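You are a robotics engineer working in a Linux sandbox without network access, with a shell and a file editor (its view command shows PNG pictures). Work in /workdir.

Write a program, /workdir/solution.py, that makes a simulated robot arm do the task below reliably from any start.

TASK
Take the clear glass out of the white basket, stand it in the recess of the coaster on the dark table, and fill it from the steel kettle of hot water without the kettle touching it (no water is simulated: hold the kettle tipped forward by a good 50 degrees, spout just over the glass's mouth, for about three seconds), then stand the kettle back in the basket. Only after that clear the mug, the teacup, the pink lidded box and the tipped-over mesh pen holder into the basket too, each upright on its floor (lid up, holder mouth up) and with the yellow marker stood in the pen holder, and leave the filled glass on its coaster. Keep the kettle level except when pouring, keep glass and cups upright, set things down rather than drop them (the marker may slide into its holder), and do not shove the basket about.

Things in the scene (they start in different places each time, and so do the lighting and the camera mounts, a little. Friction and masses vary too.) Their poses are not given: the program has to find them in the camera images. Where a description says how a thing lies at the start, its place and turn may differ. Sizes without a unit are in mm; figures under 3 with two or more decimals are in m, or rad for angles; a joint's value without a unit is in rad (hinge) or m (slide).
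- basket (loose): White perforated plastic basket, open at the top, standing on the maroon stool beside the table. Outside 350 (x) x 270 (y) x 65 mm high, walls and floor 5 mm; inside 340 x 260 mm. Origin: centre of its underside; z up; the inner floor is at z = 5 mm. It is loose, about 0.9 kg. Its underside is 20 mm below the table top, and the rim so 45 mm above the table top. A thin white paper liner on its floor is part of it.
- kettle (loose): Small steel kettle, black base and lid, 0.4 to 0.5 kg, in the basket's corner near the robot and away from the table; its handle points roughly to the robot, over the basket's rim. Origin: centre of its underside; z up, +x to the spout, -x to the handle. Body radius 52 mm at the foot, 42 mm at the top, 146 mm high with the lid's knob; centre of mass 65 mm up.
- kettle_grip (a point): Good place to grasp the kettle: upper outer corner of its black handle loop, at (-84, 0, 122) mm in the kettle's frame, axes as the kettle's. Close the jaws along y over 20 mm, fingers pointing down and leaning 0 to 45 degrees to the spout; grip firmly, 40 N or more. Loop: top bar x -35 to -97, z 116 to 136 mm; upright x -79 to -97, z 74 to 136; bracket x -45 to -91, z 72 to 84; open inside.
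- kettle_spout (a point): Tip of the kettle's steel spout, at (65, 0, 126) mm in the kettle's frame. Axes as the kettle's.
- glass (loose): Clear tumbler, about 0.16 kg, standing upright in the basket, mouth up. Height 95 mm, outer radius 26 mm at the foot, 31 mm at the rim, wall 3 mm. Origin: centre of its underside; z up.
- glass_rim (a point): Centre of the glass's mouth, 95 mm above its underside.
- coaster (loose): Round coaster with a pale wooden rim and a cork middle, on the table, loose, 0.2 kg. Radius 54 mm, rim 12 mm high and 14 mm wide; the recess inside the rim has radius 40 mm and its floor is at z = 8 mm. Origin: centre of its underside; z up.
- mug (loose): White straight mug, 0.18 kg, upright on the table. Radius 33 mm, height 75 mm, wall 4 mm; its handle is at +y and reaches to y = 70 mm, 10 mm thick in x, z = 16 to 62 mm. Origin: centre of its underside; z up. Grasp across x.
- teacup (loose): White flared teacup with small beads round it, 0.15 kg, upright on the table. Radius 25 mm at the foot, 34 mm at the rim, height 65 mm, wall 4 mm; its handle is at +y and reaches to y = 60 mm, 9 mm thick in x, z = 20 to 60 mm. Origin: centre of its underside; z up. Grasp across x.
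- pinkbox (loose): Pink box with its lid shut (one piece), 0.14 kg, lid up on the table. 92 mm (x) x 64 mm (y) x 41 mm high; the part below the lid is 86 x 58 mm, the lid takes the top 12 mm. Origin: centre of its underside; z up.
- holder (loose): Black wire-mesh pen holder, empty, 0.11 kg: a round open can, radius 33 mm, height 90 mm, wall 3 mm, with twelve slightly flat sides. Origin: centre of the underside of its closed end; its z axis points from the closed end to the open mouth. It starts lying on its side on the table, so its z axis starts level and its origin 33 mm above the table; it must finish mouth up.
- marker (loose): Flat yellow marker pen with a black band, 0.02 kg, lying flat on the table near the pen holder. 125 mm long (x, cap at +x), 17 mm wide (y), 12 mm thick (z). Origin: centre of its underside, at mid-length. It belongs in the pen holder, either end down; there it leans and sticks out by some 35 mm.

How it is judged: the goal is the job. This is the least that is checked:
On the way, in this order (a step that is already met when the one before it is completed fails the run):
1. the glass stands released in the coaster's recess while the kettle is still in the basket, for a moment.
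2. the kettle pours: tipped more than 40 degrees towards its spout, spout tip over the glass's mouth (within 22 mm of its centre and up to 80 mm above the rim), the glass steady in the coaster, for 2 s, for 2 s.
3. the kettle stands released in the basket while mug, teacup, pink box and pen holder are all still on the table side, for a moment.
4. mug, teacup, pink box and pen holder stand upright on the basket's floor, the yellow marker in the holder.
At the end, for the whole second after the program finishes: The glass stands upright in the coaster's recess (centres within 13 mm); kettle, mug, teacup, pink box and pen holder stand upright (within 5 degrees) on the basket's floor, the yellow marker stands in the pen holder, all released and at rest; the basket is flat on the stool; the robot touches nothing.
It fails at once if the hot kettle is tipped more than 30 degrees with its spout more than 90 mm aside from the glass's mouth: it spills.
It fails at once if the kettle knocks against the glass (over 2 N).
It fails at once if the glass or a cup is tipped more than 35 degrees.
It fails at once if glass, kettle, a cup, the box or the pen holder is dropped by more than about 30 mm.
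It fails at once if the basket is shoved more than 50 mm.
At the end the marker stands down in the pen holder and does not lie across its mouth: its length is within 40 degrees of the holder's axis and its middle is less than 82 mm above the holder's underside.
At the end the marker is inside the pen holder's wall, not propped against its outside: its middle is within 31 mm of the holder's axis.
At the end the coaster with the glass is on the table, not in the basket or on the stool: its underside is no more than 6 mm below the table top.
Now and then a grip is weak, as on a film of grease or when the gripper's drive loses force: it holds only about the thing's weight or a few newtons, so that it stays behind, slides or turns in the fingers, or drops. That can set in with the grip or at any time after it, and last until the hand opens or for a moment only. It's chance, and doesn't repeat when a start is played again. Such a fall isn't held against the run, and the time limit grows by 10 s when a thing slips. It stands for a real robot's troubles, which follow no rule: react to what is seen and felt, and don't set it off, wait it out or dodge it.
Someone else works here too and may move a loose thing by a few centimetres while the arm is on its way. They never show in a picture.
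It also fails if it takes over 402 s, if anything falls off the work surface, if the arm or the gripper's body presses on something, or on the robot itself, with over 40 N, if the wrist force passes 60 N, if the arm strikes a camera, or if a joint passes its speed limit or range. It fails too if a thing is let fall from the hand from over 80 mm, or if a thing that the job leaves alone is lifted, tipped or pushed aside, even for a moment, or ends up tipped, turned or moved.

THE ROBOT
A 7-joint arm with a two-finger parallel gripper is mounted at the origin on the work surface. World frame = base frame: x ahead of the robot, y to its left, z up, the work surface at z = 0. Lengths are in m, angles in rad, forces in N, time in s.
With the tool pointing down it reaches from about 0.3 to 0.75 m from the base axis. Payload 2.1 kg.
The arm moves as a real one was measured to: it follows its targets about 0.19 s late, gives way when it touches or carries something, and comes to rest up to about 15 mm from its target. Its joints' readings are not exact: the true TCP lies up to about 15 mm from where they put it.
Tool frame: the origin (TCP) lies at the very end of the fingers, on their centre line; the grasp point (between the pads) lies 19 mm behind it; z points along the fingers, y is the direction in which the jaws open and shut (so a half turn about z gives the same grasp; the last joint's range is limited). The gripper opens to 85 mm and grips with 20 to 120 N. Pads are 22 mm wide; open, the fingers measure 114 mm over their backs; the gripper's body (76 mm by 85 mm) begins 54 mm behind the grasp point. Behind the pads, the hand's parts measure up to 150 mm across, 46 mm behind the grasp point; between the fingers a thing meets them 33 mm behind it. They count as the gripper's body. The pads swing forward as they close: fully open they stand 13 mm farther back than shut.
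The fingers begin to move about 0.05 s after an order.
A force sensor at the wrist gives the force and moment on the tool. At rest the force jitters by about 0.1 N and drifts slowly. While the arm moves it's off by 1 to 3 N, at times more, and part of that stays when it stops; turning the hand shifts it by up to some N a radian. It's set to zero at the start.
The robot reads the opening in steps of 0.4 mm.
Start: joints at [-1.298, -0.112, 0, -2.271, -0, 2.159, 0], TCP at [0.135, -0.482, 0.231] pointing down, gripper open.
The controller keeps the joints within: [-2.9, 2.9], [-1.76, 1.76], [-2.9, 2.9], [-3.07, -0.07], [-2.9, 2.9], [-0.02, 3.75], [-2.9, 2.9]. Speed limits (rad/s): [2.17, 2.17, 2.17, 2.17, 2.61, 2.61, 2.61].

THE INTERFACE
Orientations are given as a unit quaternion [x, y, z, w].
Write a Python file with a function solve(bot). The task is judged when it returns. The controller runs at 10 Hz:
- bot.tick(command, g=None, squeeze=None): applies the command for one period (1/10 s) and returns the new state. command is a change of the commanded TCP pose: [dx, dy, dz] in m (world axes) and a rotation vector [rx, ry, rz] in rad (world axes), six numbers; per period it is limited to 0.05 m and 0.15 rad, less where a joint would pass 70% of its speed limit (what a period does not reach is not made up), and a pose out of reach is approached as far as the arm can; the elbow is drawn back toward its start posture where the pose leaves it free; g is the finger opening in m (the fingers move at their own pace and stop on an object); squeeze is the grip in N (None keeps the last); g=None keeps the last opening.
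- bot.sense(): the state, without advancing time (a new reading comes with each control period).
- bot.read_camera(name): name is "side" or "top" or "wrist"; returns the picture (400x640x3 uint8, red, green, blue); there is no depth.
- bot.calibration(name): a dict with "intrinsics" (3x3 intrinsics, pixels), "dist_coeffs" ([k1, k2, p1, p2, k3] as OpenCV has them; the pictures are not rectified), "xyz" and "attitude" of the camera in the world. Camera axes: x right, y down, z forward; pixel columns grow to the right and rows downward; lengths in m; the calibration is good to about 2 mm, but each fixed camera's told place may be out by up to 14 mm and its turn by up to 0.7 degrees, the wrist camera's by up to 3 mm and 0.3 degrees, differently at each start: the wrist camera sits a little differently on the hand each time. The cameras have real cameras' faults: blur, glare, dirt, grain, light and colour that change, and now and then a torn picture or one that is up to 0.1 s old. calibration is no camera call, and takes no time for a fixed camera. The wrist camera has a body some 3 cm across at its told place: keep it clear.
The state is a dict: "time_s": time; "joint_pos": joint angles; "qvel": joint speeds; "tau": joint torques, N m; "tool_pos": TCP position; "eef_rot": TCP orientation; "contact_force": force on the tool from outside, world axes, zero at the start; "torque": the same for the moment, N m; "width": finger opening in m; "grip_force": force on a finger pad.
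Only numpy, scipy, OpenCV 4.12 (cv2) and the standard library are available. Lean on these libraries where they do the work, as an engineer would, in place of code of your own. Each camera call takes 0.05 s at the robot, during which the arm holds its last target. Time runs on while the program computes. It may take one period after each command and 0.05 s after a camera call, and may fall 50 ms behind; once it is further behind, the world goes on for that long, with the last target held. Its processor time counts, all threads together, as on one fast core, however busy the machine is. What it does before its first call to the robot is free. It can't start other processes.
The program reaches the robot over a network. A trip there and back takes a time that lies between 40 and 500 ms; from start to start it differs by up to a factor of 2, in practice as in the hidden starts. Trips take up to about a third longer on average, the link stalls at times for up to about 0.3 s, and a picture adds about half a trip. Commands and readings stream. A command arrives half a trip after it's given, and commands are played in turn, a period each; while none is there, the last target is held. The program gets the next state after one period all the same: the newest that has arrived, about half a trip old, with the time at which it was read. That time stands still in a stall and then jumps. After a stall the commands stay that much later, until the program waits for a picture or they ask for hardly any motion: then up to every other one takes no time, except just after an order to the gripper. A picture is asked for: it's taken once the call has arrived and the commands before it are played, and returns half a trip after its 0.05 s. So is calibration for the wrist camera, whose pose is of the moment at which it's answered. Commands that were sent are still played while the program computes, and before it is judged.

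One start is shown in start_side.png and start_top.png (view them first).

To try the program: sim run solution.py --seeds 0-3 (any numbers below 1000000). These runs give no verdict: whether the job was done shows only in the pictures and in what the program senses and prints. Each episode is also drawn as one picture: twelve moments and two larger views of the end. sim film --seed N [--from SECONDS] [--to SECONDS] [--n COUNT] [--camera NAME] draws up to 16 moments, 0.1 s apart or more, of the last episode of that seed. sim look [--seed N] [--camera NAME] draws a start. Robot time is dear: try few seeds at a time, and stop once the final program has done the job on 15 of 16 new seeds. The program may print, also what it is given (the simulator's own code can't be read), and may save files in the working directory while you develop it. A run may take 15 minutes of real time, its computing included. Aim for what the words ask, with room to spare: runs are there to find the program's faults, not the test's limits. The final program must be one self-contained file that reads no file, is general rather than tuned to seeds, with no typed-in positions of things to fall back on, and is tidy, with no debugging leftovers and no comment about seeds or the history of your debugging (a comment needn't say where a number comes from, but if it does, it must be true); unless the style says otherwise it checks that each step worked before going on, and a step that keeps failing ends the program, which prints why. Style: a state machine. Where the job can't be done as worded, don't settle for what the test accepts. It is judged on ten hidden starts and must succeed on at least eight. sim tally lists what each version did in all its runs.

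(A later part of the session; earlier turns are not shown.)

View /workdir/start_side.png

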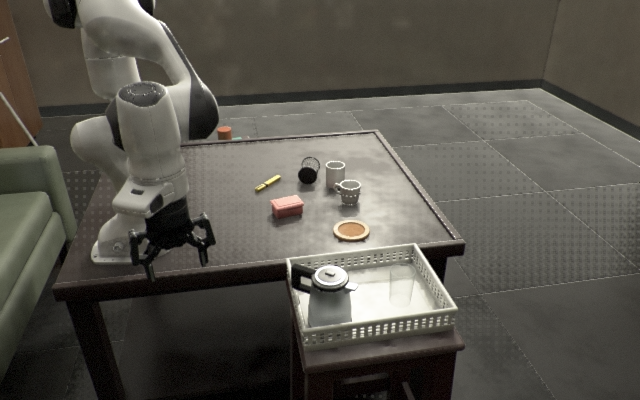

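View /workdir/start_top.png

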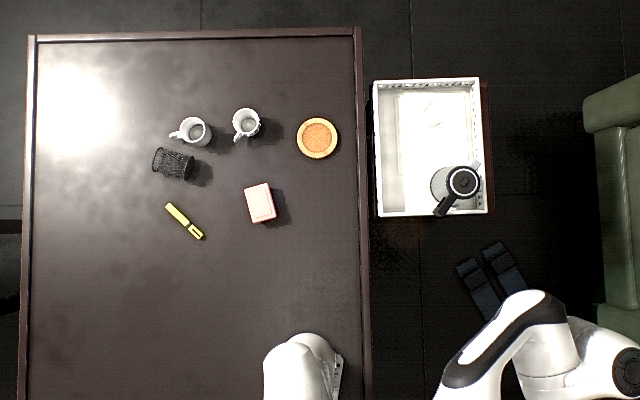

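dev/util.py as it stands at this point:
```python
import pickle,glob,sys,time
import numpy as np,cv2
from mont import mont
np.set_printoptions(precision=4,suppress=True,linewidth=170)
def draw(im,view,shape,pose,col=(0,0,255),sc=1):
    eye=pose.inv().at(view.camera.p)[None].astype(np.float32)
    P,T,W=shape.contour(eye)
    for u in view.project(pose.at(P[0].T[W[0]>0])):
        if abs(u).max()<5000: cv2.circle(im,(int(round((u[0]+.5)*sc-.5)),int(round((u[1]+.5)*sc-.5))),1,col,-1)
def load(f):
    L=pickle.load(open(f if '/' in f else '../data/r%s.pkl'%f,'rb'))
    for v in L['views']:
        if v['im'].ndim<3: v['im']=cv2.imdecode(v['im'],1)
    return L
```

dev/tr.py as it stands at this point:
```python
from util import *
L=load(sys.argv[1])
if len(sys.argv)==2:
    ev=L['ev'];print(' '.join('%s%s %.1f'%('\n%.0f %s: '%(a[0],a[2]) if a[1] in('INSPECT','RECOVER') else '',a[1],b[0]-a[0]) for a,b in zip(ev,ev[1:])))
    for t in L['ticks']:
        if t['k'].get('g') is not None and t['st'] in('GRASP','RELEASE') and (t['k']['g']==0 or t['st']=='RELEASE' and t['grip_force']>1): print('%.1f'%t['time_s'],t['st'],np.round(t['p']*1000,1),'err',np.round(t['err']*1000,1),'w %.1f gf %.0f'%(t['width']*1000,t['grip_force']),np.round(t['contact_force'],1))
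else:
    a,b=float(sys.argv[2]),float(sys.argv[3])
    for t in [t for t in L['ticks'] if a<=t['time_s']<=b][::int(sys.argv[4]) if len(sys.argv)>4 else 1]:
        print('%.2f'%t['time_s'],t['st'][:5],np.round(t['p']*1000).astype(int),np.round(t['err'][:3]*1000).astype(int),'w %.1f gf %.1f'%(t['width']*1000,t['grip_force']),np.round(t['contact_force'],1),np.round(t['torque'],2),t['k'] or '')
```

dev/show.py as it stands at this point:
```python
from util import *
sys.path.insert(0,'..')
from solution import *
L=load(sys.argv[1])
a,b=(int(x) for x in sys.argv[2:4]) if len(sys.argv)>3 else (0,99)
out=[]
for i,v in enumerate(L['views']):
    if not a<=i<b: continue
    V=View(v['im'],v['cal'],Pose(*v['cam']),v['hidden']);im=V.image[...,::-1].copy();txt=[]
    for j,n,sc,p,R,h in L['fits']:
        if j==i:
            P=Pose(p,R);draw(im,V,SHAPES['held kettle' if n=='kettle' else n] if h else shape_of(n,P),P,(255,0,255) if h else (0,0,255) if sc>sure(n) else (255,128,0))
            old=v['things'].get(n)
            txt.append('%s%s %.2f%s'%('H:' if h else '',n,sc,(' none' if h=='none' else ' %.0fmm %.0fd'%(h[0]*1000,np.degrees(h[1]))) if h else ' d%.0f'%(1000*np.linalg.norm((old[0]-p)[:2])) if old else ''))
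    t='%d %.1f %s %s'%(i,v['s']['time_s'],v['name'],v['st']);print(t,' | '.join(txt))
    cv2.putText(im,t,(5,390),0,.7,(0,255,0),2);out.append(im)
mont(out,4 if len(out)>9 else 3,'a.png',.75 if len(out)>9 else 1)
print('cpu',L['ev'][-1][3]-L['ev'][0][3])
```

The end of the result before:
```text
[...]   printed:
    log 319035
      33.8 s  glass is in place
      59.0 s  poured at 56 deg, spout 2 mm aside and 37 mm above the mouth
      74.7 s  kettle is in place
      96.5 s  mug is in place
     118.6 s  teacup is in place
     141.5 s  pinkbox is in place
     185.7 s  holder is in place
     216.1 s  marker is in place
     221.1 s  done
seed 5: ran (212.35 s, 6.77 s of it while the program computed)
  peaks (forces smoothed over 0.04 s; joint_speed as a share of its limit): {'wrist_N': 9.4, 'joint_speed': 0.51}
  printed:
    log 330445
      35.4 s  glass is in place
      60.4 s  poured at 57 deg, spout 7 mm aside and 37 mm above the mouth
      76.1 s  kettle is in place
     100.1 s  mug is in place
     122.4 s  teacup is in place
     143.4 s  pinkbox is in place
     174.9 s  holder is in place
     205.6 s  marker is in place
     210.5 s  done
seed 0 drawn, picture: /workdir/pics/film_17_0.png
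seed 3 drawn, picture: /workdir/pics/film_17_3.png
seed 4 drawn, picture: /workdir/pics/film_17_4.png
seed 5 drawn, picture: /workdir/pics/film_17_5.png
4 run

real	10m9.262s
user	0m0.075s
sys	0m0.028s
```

```bash
cd /workdir/dev; cat > ends.py <<'E'
from util import *
mont([cv2.imread(f)[675:] for f in sys.argv[1:]],2,'b.png',.8)
E
python3 ends.py ../pics/film_17_*.png; cat > summ.py <<'E'
from util import *
from collections import defaultdict
for f in sys.argv[1:]:
    L=load(f);print('==',f,len(L['views']),'views');row=defaultdict(list)
    for j,n,sc,p,R,h in L['fits']:
        v=L['views'][j];old=v['things'].get(n)
        d=1000*np.linalg.norm((old[0]-p)[:2]) if old else 0
        if h: row[v['name']].append('H:'+('none' if h=='none' else '%.0f/%.0f'%(h[0]*1000,np.degrees(h[1]))))
        elif v['name'] is None or n==v['name'] or d>9 or v['hidden'] is None or (v['name'],n) in(('marker','holder'),('glass','coaster')): row[v['name']].append('%d%s:%s %.2f d%.0f'%(j,v['st'][:2],n[:4],sc,d))
    for k,x in row.items(): print(' ',k,' | '.join(x))
    print('  grasp err',[(np.round(np.linalg.norm(t['err'][:2])*1000).item()) for t in L['ticks'] if t['k'].get('g')==0])
    fz=[(round(t['time_s']),t['st'],round(float(np.linalg.norm(t['contact_force'])))) for t in L['ticks'] if np.linalg.norm(t['contact_force'][:2])>3.5];print('  side force',sorted(set(fz)))
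E
python3 summ.py 343739 346880 319035 330445; python3 tr.py 343739 38 62 3
```

View /workdir/dev/b.png

```text
== 343739 44 views
  None 2SU:coas 0.78 d0 | 2SU:pink 0.49 d0 | 2SU:mark 0.54 d0 | 2SU:mug 0.62 d0 | 2SU:teac 0.53 d0 | 2SU:hold 0.75 d0 | 3SU:bask 0.93 d0 | 3SU:kett 0.79 d0
  glass 5FI:glas 0.76 d0 | 7AL:glas 0.78 d1 | H:1/1 | H:1/0 | 9CA:coas 0.79 d2 | 10VE:glas 0.67 d1 | 11VE:coas 0.96 d14
  kettle 12AL:kett 0.70 d4 | H:3/1 | H:3/1 | 15AI:coas 0.94 d15 | H:3/2 | H:3/1 | 18VE:kett 0.64 d0
  teacup 19AL:teac 0.52 d1 | H:none | H:3/0 | 22VE:teac 0.67 d2
  mug 23AL:mug 0.55 d2 | H:2/0 | H:2/0 | 26VE:mug 0.61 d2
  pinkbox 27AL:pink 0.58 d3 | H:2/1 | H:4/1 | 30VE:pink 0.67 d3
  holder 31IN:hold 0.78 d3 | 32AL:hold 0.67 d2 | H:2/1 | H:2/0 | 35AL:hold 0.72 d1 | H:3/0 | H:2/0 | 38VE:hold 0.59 d2
  marker 39AL:mark 0.60 d5 | H:2/1 | H:2/0 | 41CA:hold 0.51 d2
  grasp err [2.0, 1.0, 2.0, 1.0, 1.0, 1.0, 2.0, 1.0]
  side force [(5, 'SURVEY', 4), (31, 'RELEASE', 8), (31, 'SET_DOWN', 8), (78, 'GRASP', 39), (116, 'ALIGN', 4), (152, 'CARRY', 4), (186, 'ALIGN', 4), (186, 'ALIGN', 5), (194, 'GRASP', 5), (194, 'GRASP', 6), (199, 'CARRY', 4)]
== 346880 43 views
  None 2SU:coas 0.88 d0 | 2SU:pink 0.85 d0 | 2SU:mark 0.68 d0 | 2SU:mug 0.69 d0 | 2SU:teac 0.67 d0 | 2SU:hold 0.70 d0 | 3SU:bask 0.91 d0 | 3SU:kett 0.74 d0
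  glass 5FI:glas 0.91 d0 | 7AL:glas 0.84 d0 | H:1/1 | H:1/0 | 9CA:coas 0.93 d25 | H:1/1 | 10CA:coas 0.91 d0 | 11VE:glas 0.69 d2 | 12VE:coas 0.73 d14
  kettle 13AL:kett 0.69 d4 | H:3/1 | H:3/1 | 16AI:coas 0.82 d10 | H:3/1 | H:3/1 | 19VE:kett 0.62 d1
  pinkbox 20AL:pink 0.67 d1 | H:2/0 | H:3/1 | 23VE:pink 0.72 d3
  mug 24AL:mug 0.81 d4 | H:1/0 | H:1/0 | 27VE:mug 0.59 d0
  teacup 28AL:teac 0.73 d4 | 29AL:teac 0.71 d1 | H:2/0 | H:2/0 | 32VE:teac 0.69 d3
  holder 33IN:hold 0.76 d5 | 34AL:hold 0.69 d2 | H:2/0 | H:2/0 | 37VE:hold 0.62 d2
  marker 38AL:mark 0.73 d3 | H:2/0 | H:3/1 | 40CA:hold 0.48 d2
  grasp err [1.0, 3.0, 1.0, 2.0, 1.0, 3.0, 1.0]
  side force [(36, 'RELEASE', 10), (36, 'SET_DOWN', 10), (37, 'RELEASE', 9), (37, 'RELEASE', 10), (41, 'ALIGN', 5), (80, 'RELEASE', 7), (80, 'RELEASE', 8)]
== 319035 45 views
  None 2SU:coas 0.92 d0 | 2SU:pink 0.60 d0 | 2SU:mark 0.78 d0 | 2SU:mug 0.76 d0 | 2SU:teac 0.74 d0 | 2SU:hold 0.72 d0 | 3SU:bask 0.91 d0 | 3SU:kett 0.73 d0
  glass 5FI:glas 0.74 d0 | 6AL:glas 0.67 d1 | H:2/1 | H:2/0 | 8CA:coas 0.89 d2 | 9VE:glas 0.66 d3 | 10VE:coas 0.83 d19
  kettle 11AL:kett 0.69 d3 | H:4/1 | H:4/1 | 14AI:coas 0.88 d20 | H:3/1 | H:3/1 | 17VE:kett 0.61 d1
  mug 18AL:mug 0.78 d1 | H:4/1 | H:3/1 | 21VE:mug 0.67 d1
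  teacup 22AL:teac 0.65 d0 | H:2/0 | H:3/0 | 25VE:teac 0.70 d2
  pinkbox 26AL:pink 0.68 d1 | H:3/0 | H:3/0 | 29VE:pink 0.70 d1
  holder 30IN:hold 0.75 d1 | 31AL:hold 0.67 d2 | H:3/0 | H:8/6 | 35AL:hold 0.61 d2 | H:6/1 | H:5/0 | 38VE:hold 0.69 d3
  marker 39AL:mark 0.72 d2 | H:2/0 | H:2/0 | 41CA:hold 0.48 d2 | H:3/0 | 42CA:hold 0.43 d1
  grasp err [2.0, 1.0, 2.0, 1.0, 1.0, 1.0, 0.0, 1.0]
  side force []
== 330445 42 views
  None 3SU:coas 0.94 d0 | 3SU:pink 0.62 d0 | 3SU:mark 0.61 d0 | 3SU:mug 0.74 d0 | 3SU:teac 0.68 d0 | 3SU:hold 0.68 d0 | 4SU:bask 0.91 d0 | 4SU:kett 0.70 d0
  glass 5FI:glas 0.72 d0 | 7AL:glas 0.79 d2 | H:1/0 | H:2/0 | 9CA:coas 0.91 d1 | 10VE:glas 0.72 d3 | 11VE:coas 0.87 d31
  kettle 12AL:kett 0.62 d3 | H:4/1 | H:3/1 | 15AI:coas 0.81 d31 | H:2/1 | H:3/1 | 18VE:kett 0.61 d1
  mug 19AL:mug 0.83 d2 | H:2/0 | H:3/0 | 22VE:mug 0.72 d1
  teacup 23AL:teac 0.73 d1 | H:2/1 | H:2/2 | 26VE:teac 0.69 d3
  pinkbox 27AL:pink 0.75 d6 | H:3/1 | H:3/0 | 30VE:pink 0.71 d2
  holder 31IN:hold 0.73 d3 | 32AL:hold 0.63 d5 | H:2/2 | H:2/0 | 35VE:hold 0.60 d4
  marker 36AL:mark 0.82 d4 | H:2/0 | H:2/1 | 38CA:hold 0.46 d2 | H:2/1 | 39CA:hold 0.42 d2
  grasp err [1.0, 1.0, 1.0, 1.0, 2.0, 2.0, 0.0]
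  side force [(134, 'CARRY', 5)]
38.06 GRASP [ 408 -317  122] [ 3 -1 -6] w 59.8 gf 0.0 [-0.2  0.2 -0.4] [0.28 0.14 0.01] 
38.56 GRASP [ 408 -317  119] [ 2 -1 -3] w 59.8 gf 0.0 [-0.2 -0.1 -0.1] [ 0.26  0.14 -0.02] 
39.11 GRASP [ 409 -317  117] [ 1 -1 -3] w 59.8 gf 0.0 [-0.3  0.2 -0.2] [0.28 0.13 0.  ] 
39.40 GRASP [ 409 -317  117] [  1  -1 -25] w 59.8 gf 0.0 [-0.3 -0.   0.2] [ 0.28  0.15 -0.01] 
39.73 GRASP [ 410 -318  104] [  0   0 -20] w 59.8 gf 0.0 [ 0.3 -0.3  0.6] [0.26 0.14 0.02] 
40.24 GRASP [ 410 -318   84] [1 0 0] w 59.8 gf 0.0 [-0.4  0.  -0. ] [0.26 0.14 0.01] {'g': 0.0, 'squeeze': 120}
40.58 GRASP [ 410 -318   84] [0 0 0] w 39.3 gf 0.0 [-0.2  0.  -0.1] [ 0.26  0.13 -0.01] 
41.08 LIFT [ 410 -318   84] [0 0 8] w 18.3 gf 116.8 [-1.7  0.8  1.8] [ 0.54  0.33 -0.01] 
41.40 LIFT [ 411 -318   84] [ 0  0 28] w 18.3 gf 117.0 [-0.1 -0.4 -3.1] [ 0.39  0.14 -0.02] 
41.69 LIFT [ 410 -317   94] [ 0 -1 20] w 18.3 gf 117.1 [-0.3 -0.5 -5.4] [ 0.72  0.41 -0.01] 
42.48 AIM [ 411 -318  111] [0 0 9] w 18.3 gf 117.1 [-0.2 -0.1 -4.5] [0.69 0.39 0.01] 
42.77 AIM [ 410 -317  111] [ 0  0 57] w 18.3 gf 117.1 [ 0.1 -0.1 -5. ] [0.72 0.38 0.  ] 
43.08 AIM [ 411 -319  139] [ 1  5 35] w 18.3 gf 117.1 [-0.4  0.6 -4.6] [ 0.69  0.36 -0.01] 
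43.39 AIM [ 413 -319  174] [10 19  1] w 18.3 gf 117.1 [-0.3  0.2 -4.1] [ 0.67  0.39 -0.  ] 
43.68 AIM [ 418 -310  174] [22 35  2] w 18.3 gf 117.1 [-0.2 -0.6 -4.3] [ 0.65  0.47 -0.  ] 
43.88 AIM [ 426 -300  174] [34 53  4] w 18.3 gf 117.1 [ 0.  -1.3 -3.9] [ 0.56  0.51 -0.03] 
44.28 AIM [ 447 -266  173] [30 45  5] w 18.3 gf 117.1 [ 0.2  0.3 -5.3] [ 0.41  0.63 -0.03] 
44.60 AIM [ 462 -239  174] [25 33  5] w 18.3 gf 117.1 [ 0.2 -1.1 -3.9] [0.32 0.68 0.01] 
44.89 AIM [ 475 -217  176] [14 14  3] w 18.3 gf 117.1 [ 0.3  0.  -4. ] [0.2  0.7  0.04] 
45.19 AIM [ 481 -206  179] [8 3 1] w 18.3 gf 117.1 [-0.8 -0.6 -4.3] [0.11 0.71 0.02] 
46.13 AIM [ 481 -205  179] [ 8  2 35] w 18.3 gf 117.1 [-1.1 -0.5 -4.3] [0.06 0.76 0.  ] 
46.42 AIM [ 483 -205  186] [ 3  3 45] w 18.3 gf 117.1 [-0.5  0.8 -6.4] [0.07 0.81 0.02] 
46.73 AIM [ 488 -206  224] [-42  17   7] w 18.3 gf 117.1 [-1.9  0.  -2.6] [ 0.01  0.63 -0.  ] 
47.04 AIM [ 471 -201  228] [-85  32   3] w 18.3 gf 117.1 [-0.1 -1.7 -4.3] [-0.08  0.58 -0.01] 
47.33 AIM [ 419 -187  228] [-73  31   4] w 18.3 gf 117.1 [ 0.5 -0.5 -4.5] [-0.21  0.63 -0.01] 
47.62 AIM [ 367 -168  231] [-24  13 -11] w 18.3 gf 117.1 [-2.5 -0.9 -4.6] [-0.3   0.74  0.04] 
47.94 AIM [ 343 -157  230] [  0   3 -48] w 18.3 gf 117.1 [-0.2 -0.6 -3.1] [-0.39  0.6  -0.  ] 
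48.23 AIM [ 336 -155  208] [  7   1 -37] w 18.3 gf 117.1 [-1.  -1.2 -4.6] [-0.4   0.6   0.01] 
48.84 AIM [ 334 -155  174] [ 9  1 -2] w 18.3 gf 117.1 [-1.2 -0.8 -4.1] [-0.41  0.62  0.01] 
49.14 AIM [ 336 -156  174] [ 7  1 -3] w 18.3 gf 117.1 [-2.  -0.2 -3.9] [-0.42  0.7   0.02] 
50.03 POUR [ 345 -156  173] [-1  1  0] w 18.3 gf 117.1 [-1.2 -0.9 -4.4] [-0.46  0.73  0.02] 
50.27 POUR [ 345 -156  173] [4 3 6] w 18.3 gf 117.1 [-1.2 -0.9 -4.5] [-0.45  0.73  0.02] 
50.61 POUR [ 348 -152  174] [ 9  3 16] w 18.3 gf 117.1 [-2.1 -0.5 -4.3] [-0.48  0.74 -0.  ] 
50.92 POUR [ 357 -144  183] [14  0 22] w 18.3 gf 117.1 [-2.2 -0.4 -4.4] [-0.36  0.51  0.01] 
51.20 POUR [ 365 -139  196] [24  3 24] w 18.3 gf 117.1 [-0.6 -1.4 -3.9] [-0.26  0.28  0.03] 
51.52 POUR [ 380 -132  213] [32  6 18] w 18.3 gf 117.1 [-1.3 -1.2 -4. ] [-0.02 -0.16  0.01] 
51.80 POUR [ 398 -126  225] [31  7 14] w 18.3 gf 117.1 [-1.4 -1.4 -3.7] [ 0.13 -0.56  0.02] 
52.12 POUR [ 420 -117  235] [20  3  9] w 18.3 gf 117.2 [-1.7 -0.5 -3.7] [ 0.37 -1.03  0.03] 
52.43 POUR [ 437 -112  240] [10  1  7] w 18.3 gf 117.2 [-1.5 -1.7 -2.7] [ 0.53 -1.41  0.04] 
52.72 POUR [ 447 -109  243] [ 3 -1  6] w 18.3 gf 117.2 [-0.9 -0.1 -3.6] [ 0.63 -1.63  0.02] 
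53.02 POUR [ 456 -107  244] [-5 -3  5] w 18.3 gf 117.2 [-1.  -0.9 -3.7] [ 0.7  -1.79  0.03] 
53.59 POUR [ 461 -108  245] [-10  -2   4] w 18.3 gf 117.2 [-1.2 -0.8 -3.7] [ 0.73 -1.82  0.03] 
53.87 POUR [ 460 -109  246] [-9 -1  4] w 18.3 gf 117.2 [-0.9 -1.2 -3.9] [ 0.76 -1.97  0.06] 
54.41 POUR [ 451 -109  249] [ 0 -1  1] w 18.3 gf 117.3 [-0.8 -0.7 -3.3] [ 0.78 -1.99  0.02] 
55.19 POUR [ 451 -110  250] [0 0 0] w 18.3 gf 117.3 [-1.  -0.6 -3.5] [ 0.8  -1.97  0.02] 
55.52 POUR [ 451 -111  250] [ 0  1 -1] w 18.3 gf 117.3 [-0.8 -0.8 -3.5] [ 0.83 -1.99  0.03] 
55.79 POUR [ 451 -111  251] [ 0  1 -1] w 18.3 gf 117.3 [-1.1 -0.7 -3.6] [ 0.81 -1.99  0.02] 
56.10 POUR [ 451 -112  251] [ 0  2 -2] w 18.3 gf 117.3 [-0.9 -0.8 -3.6] [ 0.84 -1.98  0.02] 
56.40 POUR [ 451 -112  251] [ 0  3 -2] w 18.3 gf 117.3 [-1.  -0.8 -3.6] [ 0.85 -1.97  0.02] 
56.73 POUR [ 451 -113  252] [ 0  3 -3] w 18.3 gf 117.3 [-0.9 -0.9 -3.4] [ 0.85 -2.    0.02] 
57.02 POUR [ 451 -114  252] [ 0  4 -3] w 18.3 gf 117.3 [-1.1 -0.7 -3.4] [ 0.88 -1.98  0.03] 
57.27 POUR [ 451 -114  252] [-1  3 -3] w 18.3 gf 117.3 [-1.1 -0.8 -3.6] [ 0.89 -1.98 -0.  ] 
57.60 POUR [ 451 -114  252] [-6  1 -6] w 18.3 gf 117.3 [-1.  -0.7 -3.5] [ 0.87 -2.    0.02] 
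57.90 POUR [ 452 -114  251] [-16  -2  -8] w 18.3 gf 117.3 [-0.7 -1.1 -3.9] [ 0.85 -2.    0.01] 
58.22 POUR [ 452 -117  248] [-29  -4 -11] w 18.3 gf 117.3 [-1.  -0.8 -3.3] [ 0.79 -1.83  0.02] 
58.51 POUR [ 444 -122  245] [-40  -8 -18] w 18.3 gf 117.2 [-1.8 -1.1 -3.4] [ 0.67 -1.58  0.  ] 
58.79 POUR [ 429 -130  239] [-47  -8 -24] w 18.3 gf 117.2 [-1.1 -0.9 -2.7] [ 0.54 -1.25  0.01] 
59.12 POUR [ 402 -143  228] [-37  -3 -28] w 18.3 gf 117.1 [-1.1 -1.2 -3.4] [ 0.3  -0.79  0.02] 
59.40 POUR [ 379 -151  214] [-26   1 -29] w 18.3 gf 117.1 [-0.6 -0.6 -2.8] [ 0.11 -0.37  0.02] 
59.70 POUR [ 361 -156  197] [-14   3 -21] w 18.3 gf 117.1 [-0.7 -0.5 -4.2] [-0.08 -0.02  0.02] 
59.98 POUR [ 349 -158  185] [ -5   3 -13] w 18.3 gf 117.1 [-1.3 -1.1 -4. ] [-0.23  0.27  0.01] 
60.33 CARRY [ 341 -158  176] [ 3  2 -5] w 18.3 gf 117.1 [-0.9 -0.8 -4. ] [-0.31  0.49  0.01] 
60.61 CARRY [ 339 -158  174] [ 9 -6 -3] w 18.3 gf 117.1 [-1.2 -0.8 -4.5] [-0.31  0.54  0.02] 
60.92 CARRY [ 340 -161  176] [ 15 -16  -5] w 18.3 gf 117.1 [-0.6 -0.5 -3.8] [-0.31  0.57  0.02] 
61.19 CARRY [ 342 -170  177] [ 23 -26  -6] w 18.3 gf 117.0 [-1.6 -0.5 -4.1] [-0.26  0.63  0.02] 
61.52 CARRY [ 347 -184  174] [ 29 -34  -4] w 18.3 gf 117.1 [-1.7 -0.9 -3.8] [-0.11  0.72  0.01] 
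61.82 CARRY [ 356 -204  175] [ 31 -37  -4] w 18.3 gf 117.1 [-1.5 -0.6 -4.2] [0.03 0.7  0.  ]
```

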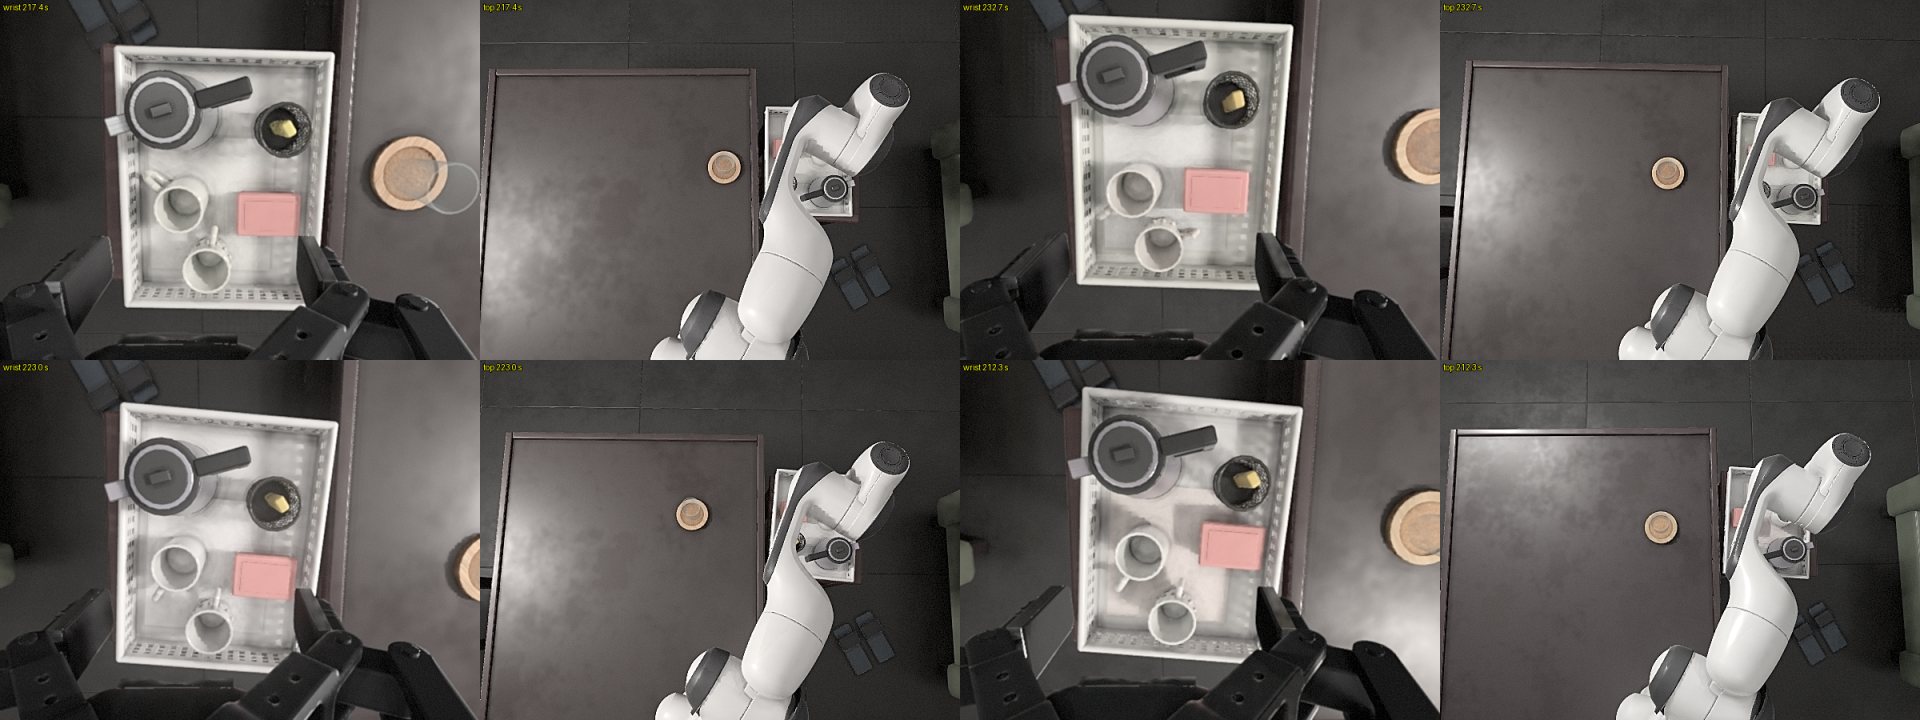

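```bash
cd /workdir/dev; python3 tr.py 343739 77 79.5; python3 tr.py 343739 193 195; python3 show.py 319035 30 45 | cut -c1-150
```

View /workdir/dev/a.png

```text
77.10 GRASP [498  82  61] [  0  -1 -29] w 85.1 gf 0.0 [-0.7  0.2  0.7] [-0.01  0.01 -0.  ] 
77.20 GRASP [498  82  58] [ -1  -1 -28] w 85.1 gf 0.0 [-0.9  0.5  0.7] [-0.01  0.02  0.01] 
77.29 GRASP [498  82  54] [ -1  -1 -24] w 85.1 gf 0.0 [-1.3 -0.3  1.2] [-0.01  0.    0.  ] 
77.40 GRASP [498  82  46] [ -1  -2 -16] w 85.1 gf 0.0 [0.1 0.2 0.8] [-0.   -0.    0.01] 
77.52 GRASP [497  82  37] [ 0 -2 -7] w 85.1 gf 0.0 [-0.5  0.  -0.2] [-0.03  0.01  0.01] 
77.86 GRASP [497  82  30] [ 1 -1  0] w 85.1 gf 0.0 [-0.7  0.   0. ] [-0.03 -0.02 -0.  ] {'g': 0.0, 'squeeze': 50}
77.97 GRASP [497  82  30] [ 1 -1  0] w 85.1 gf 0.0 [-0.6  0.   0.1] [-0.03 -0.    0.  ] 
78.08 GRASP [497  82  30] [ 1 -2  0] w 79.3 gf 0.0 [-0.7  0.   0.1] [-0.01 -0.    0.  ] 
78.18 GRASP [497  82  30] [ 0 -1  0] w 65.0 gf 46.7 [-11.5  -1.5  37.6] [-0.44  2.86  0.03] 
78.51 GRASP [498  82  31] [-1 -1 -1] w 65.3 gf 23.2 [-0.5 -0.1 -0.2] [-0.02 -0.03 -0.  ] 
78.60 GRASP [498  82  31] [-1 -1 -1] w 65.3 gf 22.3 [-0.4  0.  -0.1] [-0.04 -0.06  0.02] 
78.71 LIFT [498  82  31] [-1 -1  2] w 65.3 gf 22.4 [-0.3 -0.1  0.1] [ 0.01 -0.05  0.01] 
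78.78 LIFT [498  82  31] [-1 -1  7] w 65.3 gf 22.4 [-0.4  0.   0.3] [-0.03 -0.07  0.01] 
78.88 LIFT [498  82  31] [-1 -1 15] w 65.3 gf 22.3 [-0.5 -0.1  0.7] [-0.04 -0.01  0.02] 
78.88 LIFT [498  82  31] [-1 -1 22] w 65.3 gf 22.3 [-0.5 -0.1  0.7] [-0.04 -0.01  0.02] 
78.88 LIFT [498  82  31] [-1 -1 28] w 65.3 gf 22.3 [-0.5 -0.1  0.7] [-0.04 -0.01  0.02] 
79.21 LIFT [499  83  31] [-2 -2 29] w 65.3 gf 22.2 [-0.9  0.3 -1.5] [ 0.   -0.    0.01] 
79.28 LIFT [500  83  31] [-2 -2 29] w 65.3 gf 22.2 [-0.5 -0.1 -1.3] [ 0. -0.  0.] 
79.41 LIFT [500  83  32] [-3 -2 28] w 65.3 gf 22.2 [-0.6 -0.4 -1.8] [-0.03  0.05  0.  ] 
79.46 LIFT [501  83  33] [-4 -3 27] w 65.3 gf 22.2 [-0.8  0.2 -2. ] [-0.01  0.02 -0.02] 
193.19 GRASP [373 372   5] [ 1  1 -9] w 45.1 gf 2.5 [-1.7 -1.7  5.8] [ 0.1  -0.1  -0.07] 
193.28 GRASP [373 372   5] [ 1  1 -3] w 45.1 gf 2.5 [-1.6 -1.7  5.8] [ 0.08 -0.1  -0.07] 
193.40 GRASP [373 372   5] [1 1 0] w 45.1 gf 2.5 [-1.7 -1.8  5.7] [ 0.08 -0.1  -0.08] 
193.48 GRASP [373 372   5] [1 1 1] w 45.1 gf 2.4 [-1.8 -1.9  5.5] [ 0.09 -0.1  -0.1 ] 
193.57 GRASP [373 372   5] [1 1 2] w 45.1 gf 2.1 [-2.2 -2.3  4.9] [ 0.11 -0.08 -0.11] 
193.70 GRASP [373 372   5] [1 1 3] w 45.1 gf 1.6 [-2.6 -2.7  4. ] [ 0.18 -0.1  -0.15] 
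193.78 GRASP [373 372   5] [1 1 3] w 45.1 gf 1.4 [-2.7 -2.8  3.6] [ 0.21 -0.1  -0.14] {'g': 0.0, 'squeeze': 50}
193.88 GRASP [373 372   5] [1 1 3] w 45.1 gf 1.3 [-2.8 -2.9  3.3] [ 0.24 -0.13 -0.15] 
194.00 GRASP [373 372   5] [1 1 3] w 43.7 gf 3.8 [ 0.  -1.4  6.9] [-0.18 -0.31  0.22] 
194.10 GRASP [375 373   6] [-1 -1  2] w 29.4 gf 0.5 [-1.2 -0.9  2.1] [ 0.87 -0.58 -0.01] 
194.42 GRASP [376 374   7] [-2 -2  1] w 15.4 gf 52.3 [-1.  -1.3  0.5] [ 1.02 -0.71 -0.  ] 
194.42 LIFT [376 374   7] [-2 -2  3] w 15.4 gf 52.3 [-1.  -1.3  0.5] [ 1.02 -0.71 -0.  ] 
194.63 LIFT [376 374   7] [-2 -2  8] w 15.4 gf 52.3 [-1.  -1.2  0.4] [ 1.   -0.69  0.01] 
194.76 LIFT [376 374   7] [-2 -2 15] w 15.4 gf 52.3 [-1.1 -1.3  0.4] [ 1.02 -0.7   0.03] 
194.84 LIFT [376 374   7] [-2 -2 23] w 15.4 gf 52.3 [-1.  -1.2  0.4] [ 1.01 -0.7   0.01] 
194.94 LIFT [376 375   7] [-2 -2 28] w 15.4 gf 52.3 [-1.1 -1.3  0.3] [ 1.02 -0.7  -0.01] 
30 146.8 holder INSPECT holder 0.75 d1
31 148.4 holder ALIGN holder 0.67 d2
32 154.5 holder LIFT H:holder 0.23 3mm 0d
33 156.7 holder CARRY H:holder 0.54 8mm 6d
34 164.5 holder ALIGN 
35 165.3 holder ALIGN holder 0.61 d2
36 171.5 holder LIFT H:holder 0.45 6mm 1d
37 178.5 holder CARRY H:holder 0.39 5mm 0d | pinkbox 0.68 d4
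38 185.7 holder VERIFY holder 0.69 d3
39 192.6 marker ALIGN marker 0.72 d2
40 199.8 marker LIFT H:marker 0.53 2mm 0d
41 207.0 marker CARRY H:marker 0.48 2mm 0d | basket 0.74 d2 | pinkbox 0.63 d1 | holder 0.48 d2
42 209.3 marker CARRY H:marker 0.48 3mm 0d | basket 0.75 d1 | pinkbox 0.65 d4 | holder 0.43 d1
43 216.1 marker VERIFY 
44 221.1 marker REVIEW kettle 0.72 d1 | mug 0.76 d1 | teacup 0.71 d1 | pinkbox 0.72 d4
cpu 25.348382244
```

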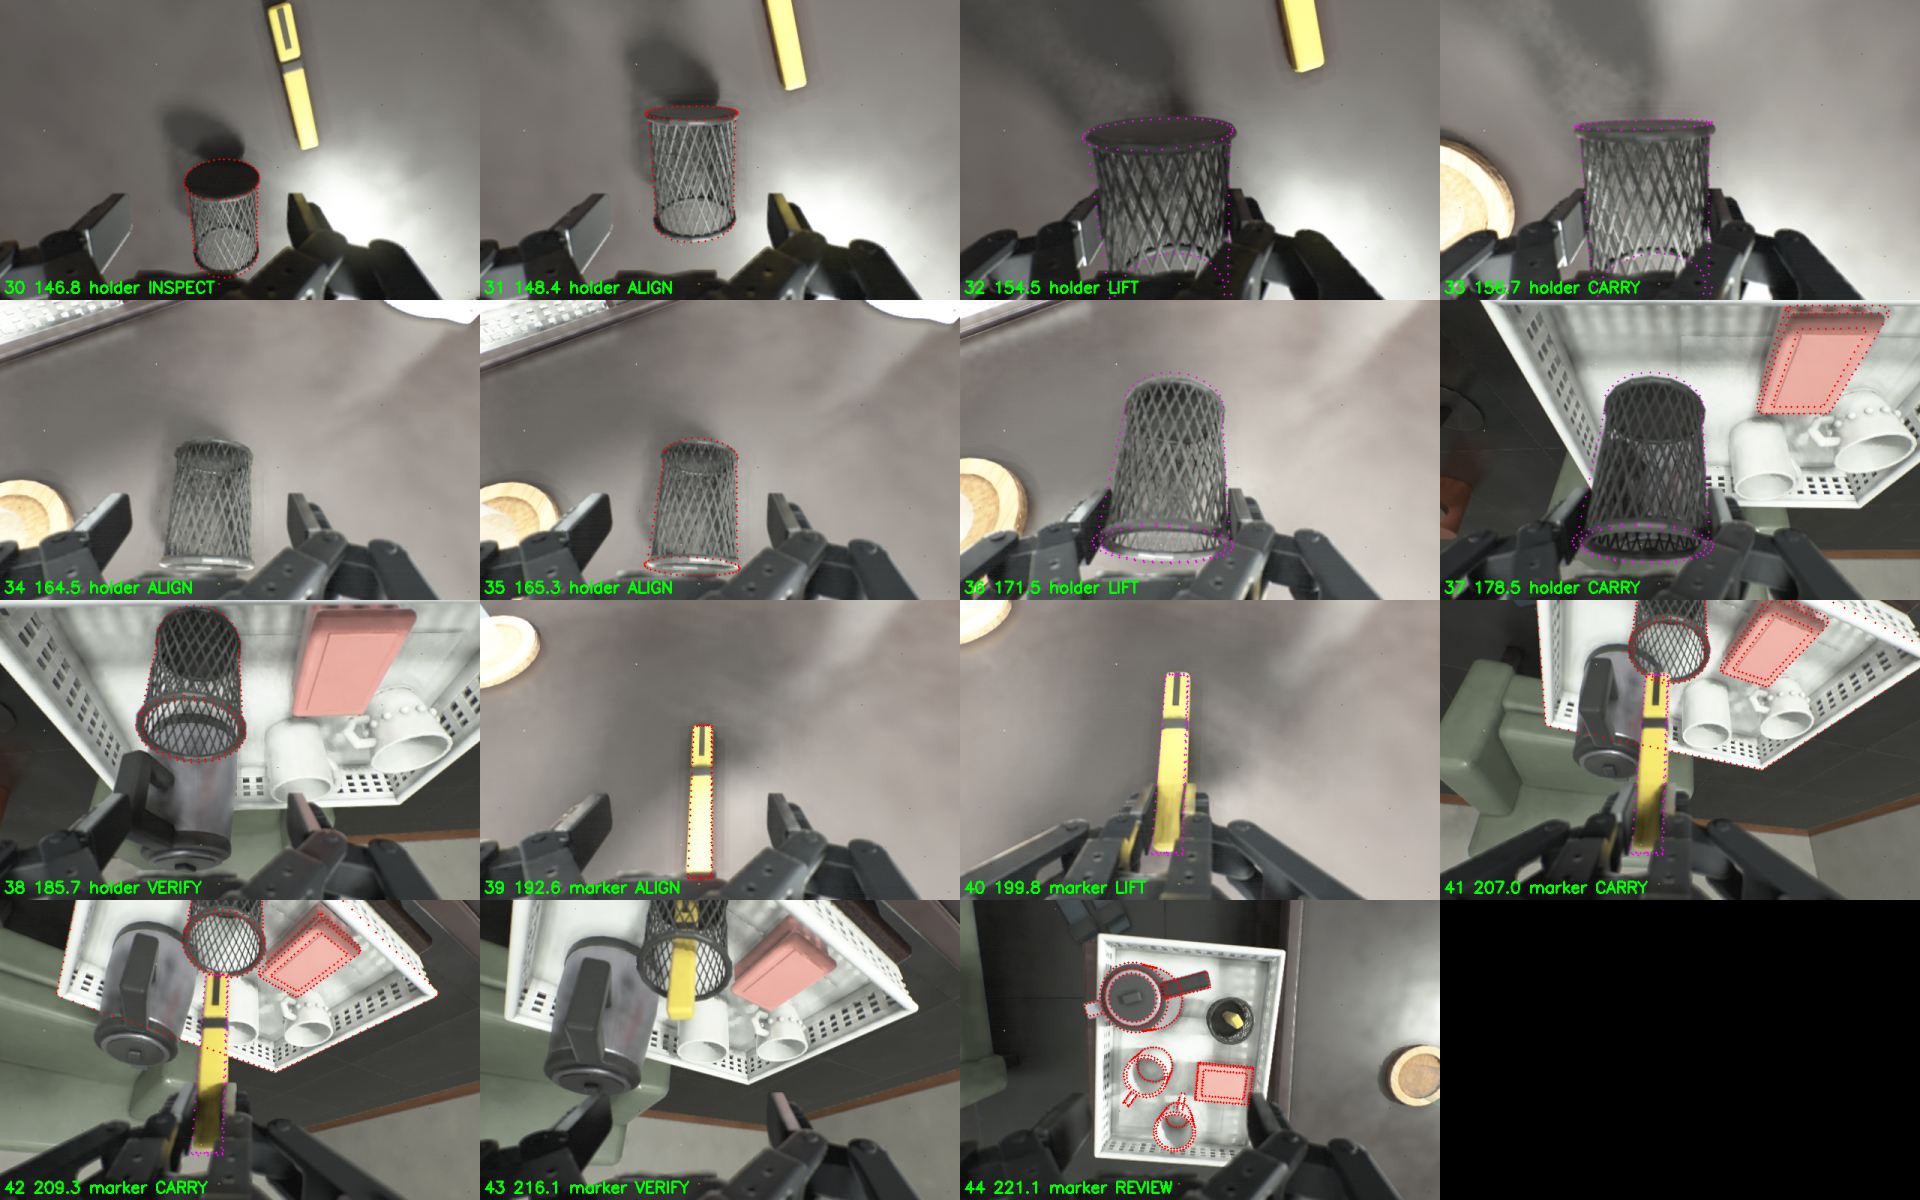

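```bash
cd /workdir/dev; cat > holds.py <<'E'
from util import *
for f in sys.argv[1:]:
    L=load(f);cur=[];o=[]
    for t in L['ticks']:
        if t['st'] in('LIFT','AIM','POUR','CARRY','SET_DOWN'): cur.append(t)
        elif cur:
            n=[e for e in L['ev'] if e[0]<=cur[2]['time_s']][-1][2];g=[c['grip_force'] for c in cur];w=[c['width']*1000 for c in cur]
            o.append('%s@%.0f g%.0f-%.0f w%.1f-%.1f'%(n[:4],cur[0]['time_s'],min(g),max(g),min(w),max(w)));cur=[]
    print(f,' | '.join(o))
E
python3 holds.py 316338 334781 343739 346880 319035 330445; python3 tr.py 319035 154 157; python3 tr.py 343739 79 91 6
```

```text
316338 glas@24 g54-55 w59.8-59.8 | kett@47 g107-109 w18.3-18.3 | teac@95 g55-55 w64.6-64.6 | pink@119 g55-56 w63.1-63.1 | mug@145 g60-60 w63.5-63.5 | hold@175 g55-56 w65.3-65.3 | mark@216 g52-52 w15.4-15.4
334781 glas@25 g54-55 w60.6-60.6 | kett@47 g107-109 w18.3-18.3 | pink@92 g55-56 w63.1-63.1 | teac@117 g55-56 w64.6-64.6 | mug@141 g59-60 w63.5-63.5 | hold@169 g58-59 w65.0-65.0 | hold@186 g56-56 w65.3-65.3 | mark@217 g52-52 w15.4-15.4
343739 glas@21 g54-55 w59.8-59.8 | kett@41 g117-118 w18.3-18.3 | teac@79 g22-56 w64.6-65.3 | mug@100 g59-60 w63.5-63.5 | pink@124 g10-61 w62.8-63.9 | hold@149 g57-57 w65.3-65.3 | hold@166 g57-58 w65.0-65.0 | mark@194 g52-52 w15.4-15.4
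346880 glas@25 g54-55 w60.6-60.6 | kett@49 g117-118 w18.3-18.3 | pink@91 g56-57 w63.1-63.1 | mug@116 g60-61 w63.5-63.5 | teac@147 g55-56 w64.6-64.6 | hold@178 g56-57 w65.0-65.0 | mark@209 g52-52 w15.4-15.4
319035 glas@22 g54-54 w59.5-59.5 | kett@42 g117-123 w18.3-18.3 | mug@83 g58-59 w63.5-63.5 | teac@105 g55-56 w64.6-64.6 | pink@128 g55-57 w63.1-63.1 | hold@153 g57-63 w65.0-65.0 | hold@170 g15-62 w65.0-65.7 | mark@199 g52-52 w15.4-15.4
330445 glas@24 g54-55 w60.6-60.6 | kett@44 g117-118 w18.3-18.3 | mug@86 g59-60 w63.5-63.5 | teac@109 g55-56 w64.6-64.6 | pink@130 g56-57 w63.1-63.1 | hold@158 g57-57 w65.3-65.3 | mark@188 g52-52 w15.4-15.4
154.00 LIFT [560 376  34] [-7 -6 11] w 65.0 gf 57.3 [ 1.5  0.3 -0.9] [-0.13 -0.07  0.  ] 
154.11 LIFT [560 376  40] [-8 -6  5] w 65.0 gf 57.3 [ 1.6 -0.3 -0.6] [-0.1  -0.07  0.02] 
154.67 CARRY [560 376  42] [-9 -9  3] w 65.0 gf 62.3 [ 1.1  0.1 -0.9] [-0.1  -0.07  0.02] 
154.74 CARRY [560 376  42] [-13 -18   3] w 65.0 gf 62.3 [ 1.   0.1 -1.1] [-0.12 -0.06  0.02] 
154.88 CARRY [560 376  42] [-19 -31   4] w 65.0 gf 62.3 [ 1.   0.3 -1.1] [-0.09 -0.05  0.02] 
154.96 CARRY [560 376  42] [-29 -51   5] w 65.0 gf 62.3 [ 1.   0.4 -1. ] [-0.11 -0.05  0.01] 
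155.06 CARRY [560 374  41] [-40 -73   6] w 65.0 gf 62.3 [ 1.7  0.7 -1. ] [-0.02 -0.11  0.01] 
155.17 CARRY [556 366  40] [-51 -93   9] w 65.0 gf 62.4 [-0.1  0.8 -0.8] [ 0.02 -0.13  0.02] 
155.28 CARRY [550 353  39] [ -59 -109   11] w 65.0 gf 62.4 [ 0.3 -0.3 -1. ] [-0.02 -0.11  0.02] 
155.36 CARRY [545 340  39] [ -67 -125   12] w 65.0 gf 62.4 [ 0.3  1.5 -1.7] [ 0.05 -0.14  0.  ] 
155.47 CARRY [537 319  40] [ -71 -130   12] w 65.0 gf 62.4 [ 1.7  2.5 -2. ] [ 0.07 -0.16  0.02] 
155.58 CARRY [525 289  41] [ -70 -121   12] w 65.0 gf 62.4 [ 1.9  0.6 -2. ] [ 0.05 -0.15  0.01] 
155.66 CARRY [515 266  42] [ -69 -115   12] w 65.0 gf 62.4 [ 2.3  1.6 -0.8] [-0.02 -0.13 -0.01] 
155.78 CARRY [499 229  44] [-57 -89  11] w 65.0 gf 62.4 [ 2.  -1.4 -1. ] [-0.08 -0.12  0.01] 
155.88 CARRY [485 200  46] [-45 -63   9] w 65.0 gf 62.4 [ 1.8 -1.4 -0.5] [-0.13 -0.12  0.  ] 
155.98 CARRY [470 173  48] [-30 -36   7] w 65.0 gf 62.4 [ 1.6 -0.7  0.3] [-0.15 -0.07 -0.  ] 
156.08 CARRY [458 154  50] [-18 -17   5] w 65.0 gf 62.4 [ 1.9 -0.7 -1. ] [-0.18 -0.08  0.01] 
156.16 CARRY [451 145  51] [-11  -8   3] w 65.0 gf 62.4 [-0.4 -0.8  0.1] [-0.2  -0.07  0.02] 
156.28 CARRY [444 137  53] [-4  0  2] w 65.0 gf 62.4 [ 0.4 -0.5 -1.1] [-0.15 -0.06  0.01] 
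156.92 SET_D [441 136  54] [-1  1  0] w 65.0 gf 62.4 [ 1.1  0.2 -1.1] [-0.06 -0.14  0.01] 
156.98 SET_D [441 136  54] [-1  1  0] w 65.0 gf 62.4 [ 1.2  0.2 -0.9] [-0.04 -0.15  0.  ] 
79.21 LIFT [499  83  31] [-2 -2 29] w 65.3 gf 22.2 [-0.9  0.3 -1.5] [ 0.   -0.    0.01] 
80.54 CARRY [505  84  58] [-7 -3 21] w 65.3 gf 22.2 [-0.6 -0.  -1.6] [-0.03  0.05  0.02] 
81.09 CARRY [507  84 101] [-9 -5 60] w 65.3 gf 22.2 [-1.5  0.1 -1.9] [-0.01 -0.    0.02] 
81.67 CARRY [508  72 162] [ 27 -90  -1] w 65.3 gf 22.1 [-1.6  0.2 -0.8] [ 0.09  0.07 -0.  ] 
82.33 CARRY [545 -60 164] [  58 -139   -4] w 65.3 gf 22.1 [-0.4  0.8 -1.5] [ 0.05  0.08 -0.  ] 
82.93 CARRY [ 607 -245  166] [ 50 -98  -6] w 65.3 gf 22.1 [-1.7 -2.  -2.3] [-0.04  0.05  0.  ] 
83.54 CARRY [ 651 -358  162] [ 15  -9 -12] w 65.3 gf 22.1 [-0.7  0.1 -1.3] [-0.09 -0.03  0.02] 
84.11 CARRY [ 661 -364  137] [  5  -4 -37] w 65.3 gf 22.1 [-1.7  0.2 -2.2] [-0.05 -0.01 -0.  ] 
85.21 SET_D [ 664 -364  100] [ 2 -3 -1] w 65.3 gf 22.4 [-1.1 -0.3 -1.4] [-0.07  0.02 -0.01] 
85.81 SET_D [ 667 -368   97] [ -1   0 -41] w 65.3 gf 22.4 [-1.1 -0.5 -1. ] [-0.06 -0.01  0.03] 
86.41 SET_D [ 665 -368   45] [  1   0 -15] w 65.3 gf 22.4 [-0.7  0.3 -1. ] [-0.06  0.02  0.01] 
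87.42 SET_D [ 665 -367   33] [  1   0 -10] w 65.3 gf 22.4 [-1.3 -0.3 -1.3] [-0.07  0.01 -0.01] 
88.03 SET_D [ 665 -367   24] [  1   0 -11] w 65.3 gf 22.4 [-1.3 -0.2 -1.5] [-0.06  0.02 -0.  ] 
88.61 SET_D [ 665 -367   17] [  1  -1 -13] w 65.3 gf 22.4 [-1.4 -0.   0.2] [-0.01  0.11 -0.  ] 
89.22 SET_D [ 666 -367   13] [  0  -1 -14] w 64.6 gf 55.2 [-0.2 -1.   0.8] [-0.16 -0.22 -0.01] 
90.05 RELEA [ 666 -367   13] [0 0 0] w 66.1 gf 2.7 [-0.4 -0.4 -0.4] [-0.11 -0.08  0.03] 
90.89 RELEA [ 666 -368   13] [ 0  0 35] w 85.1 gf 0.0 [-1.2 -0.2 -0.1] [-0.04  0.03  0.  ]
```

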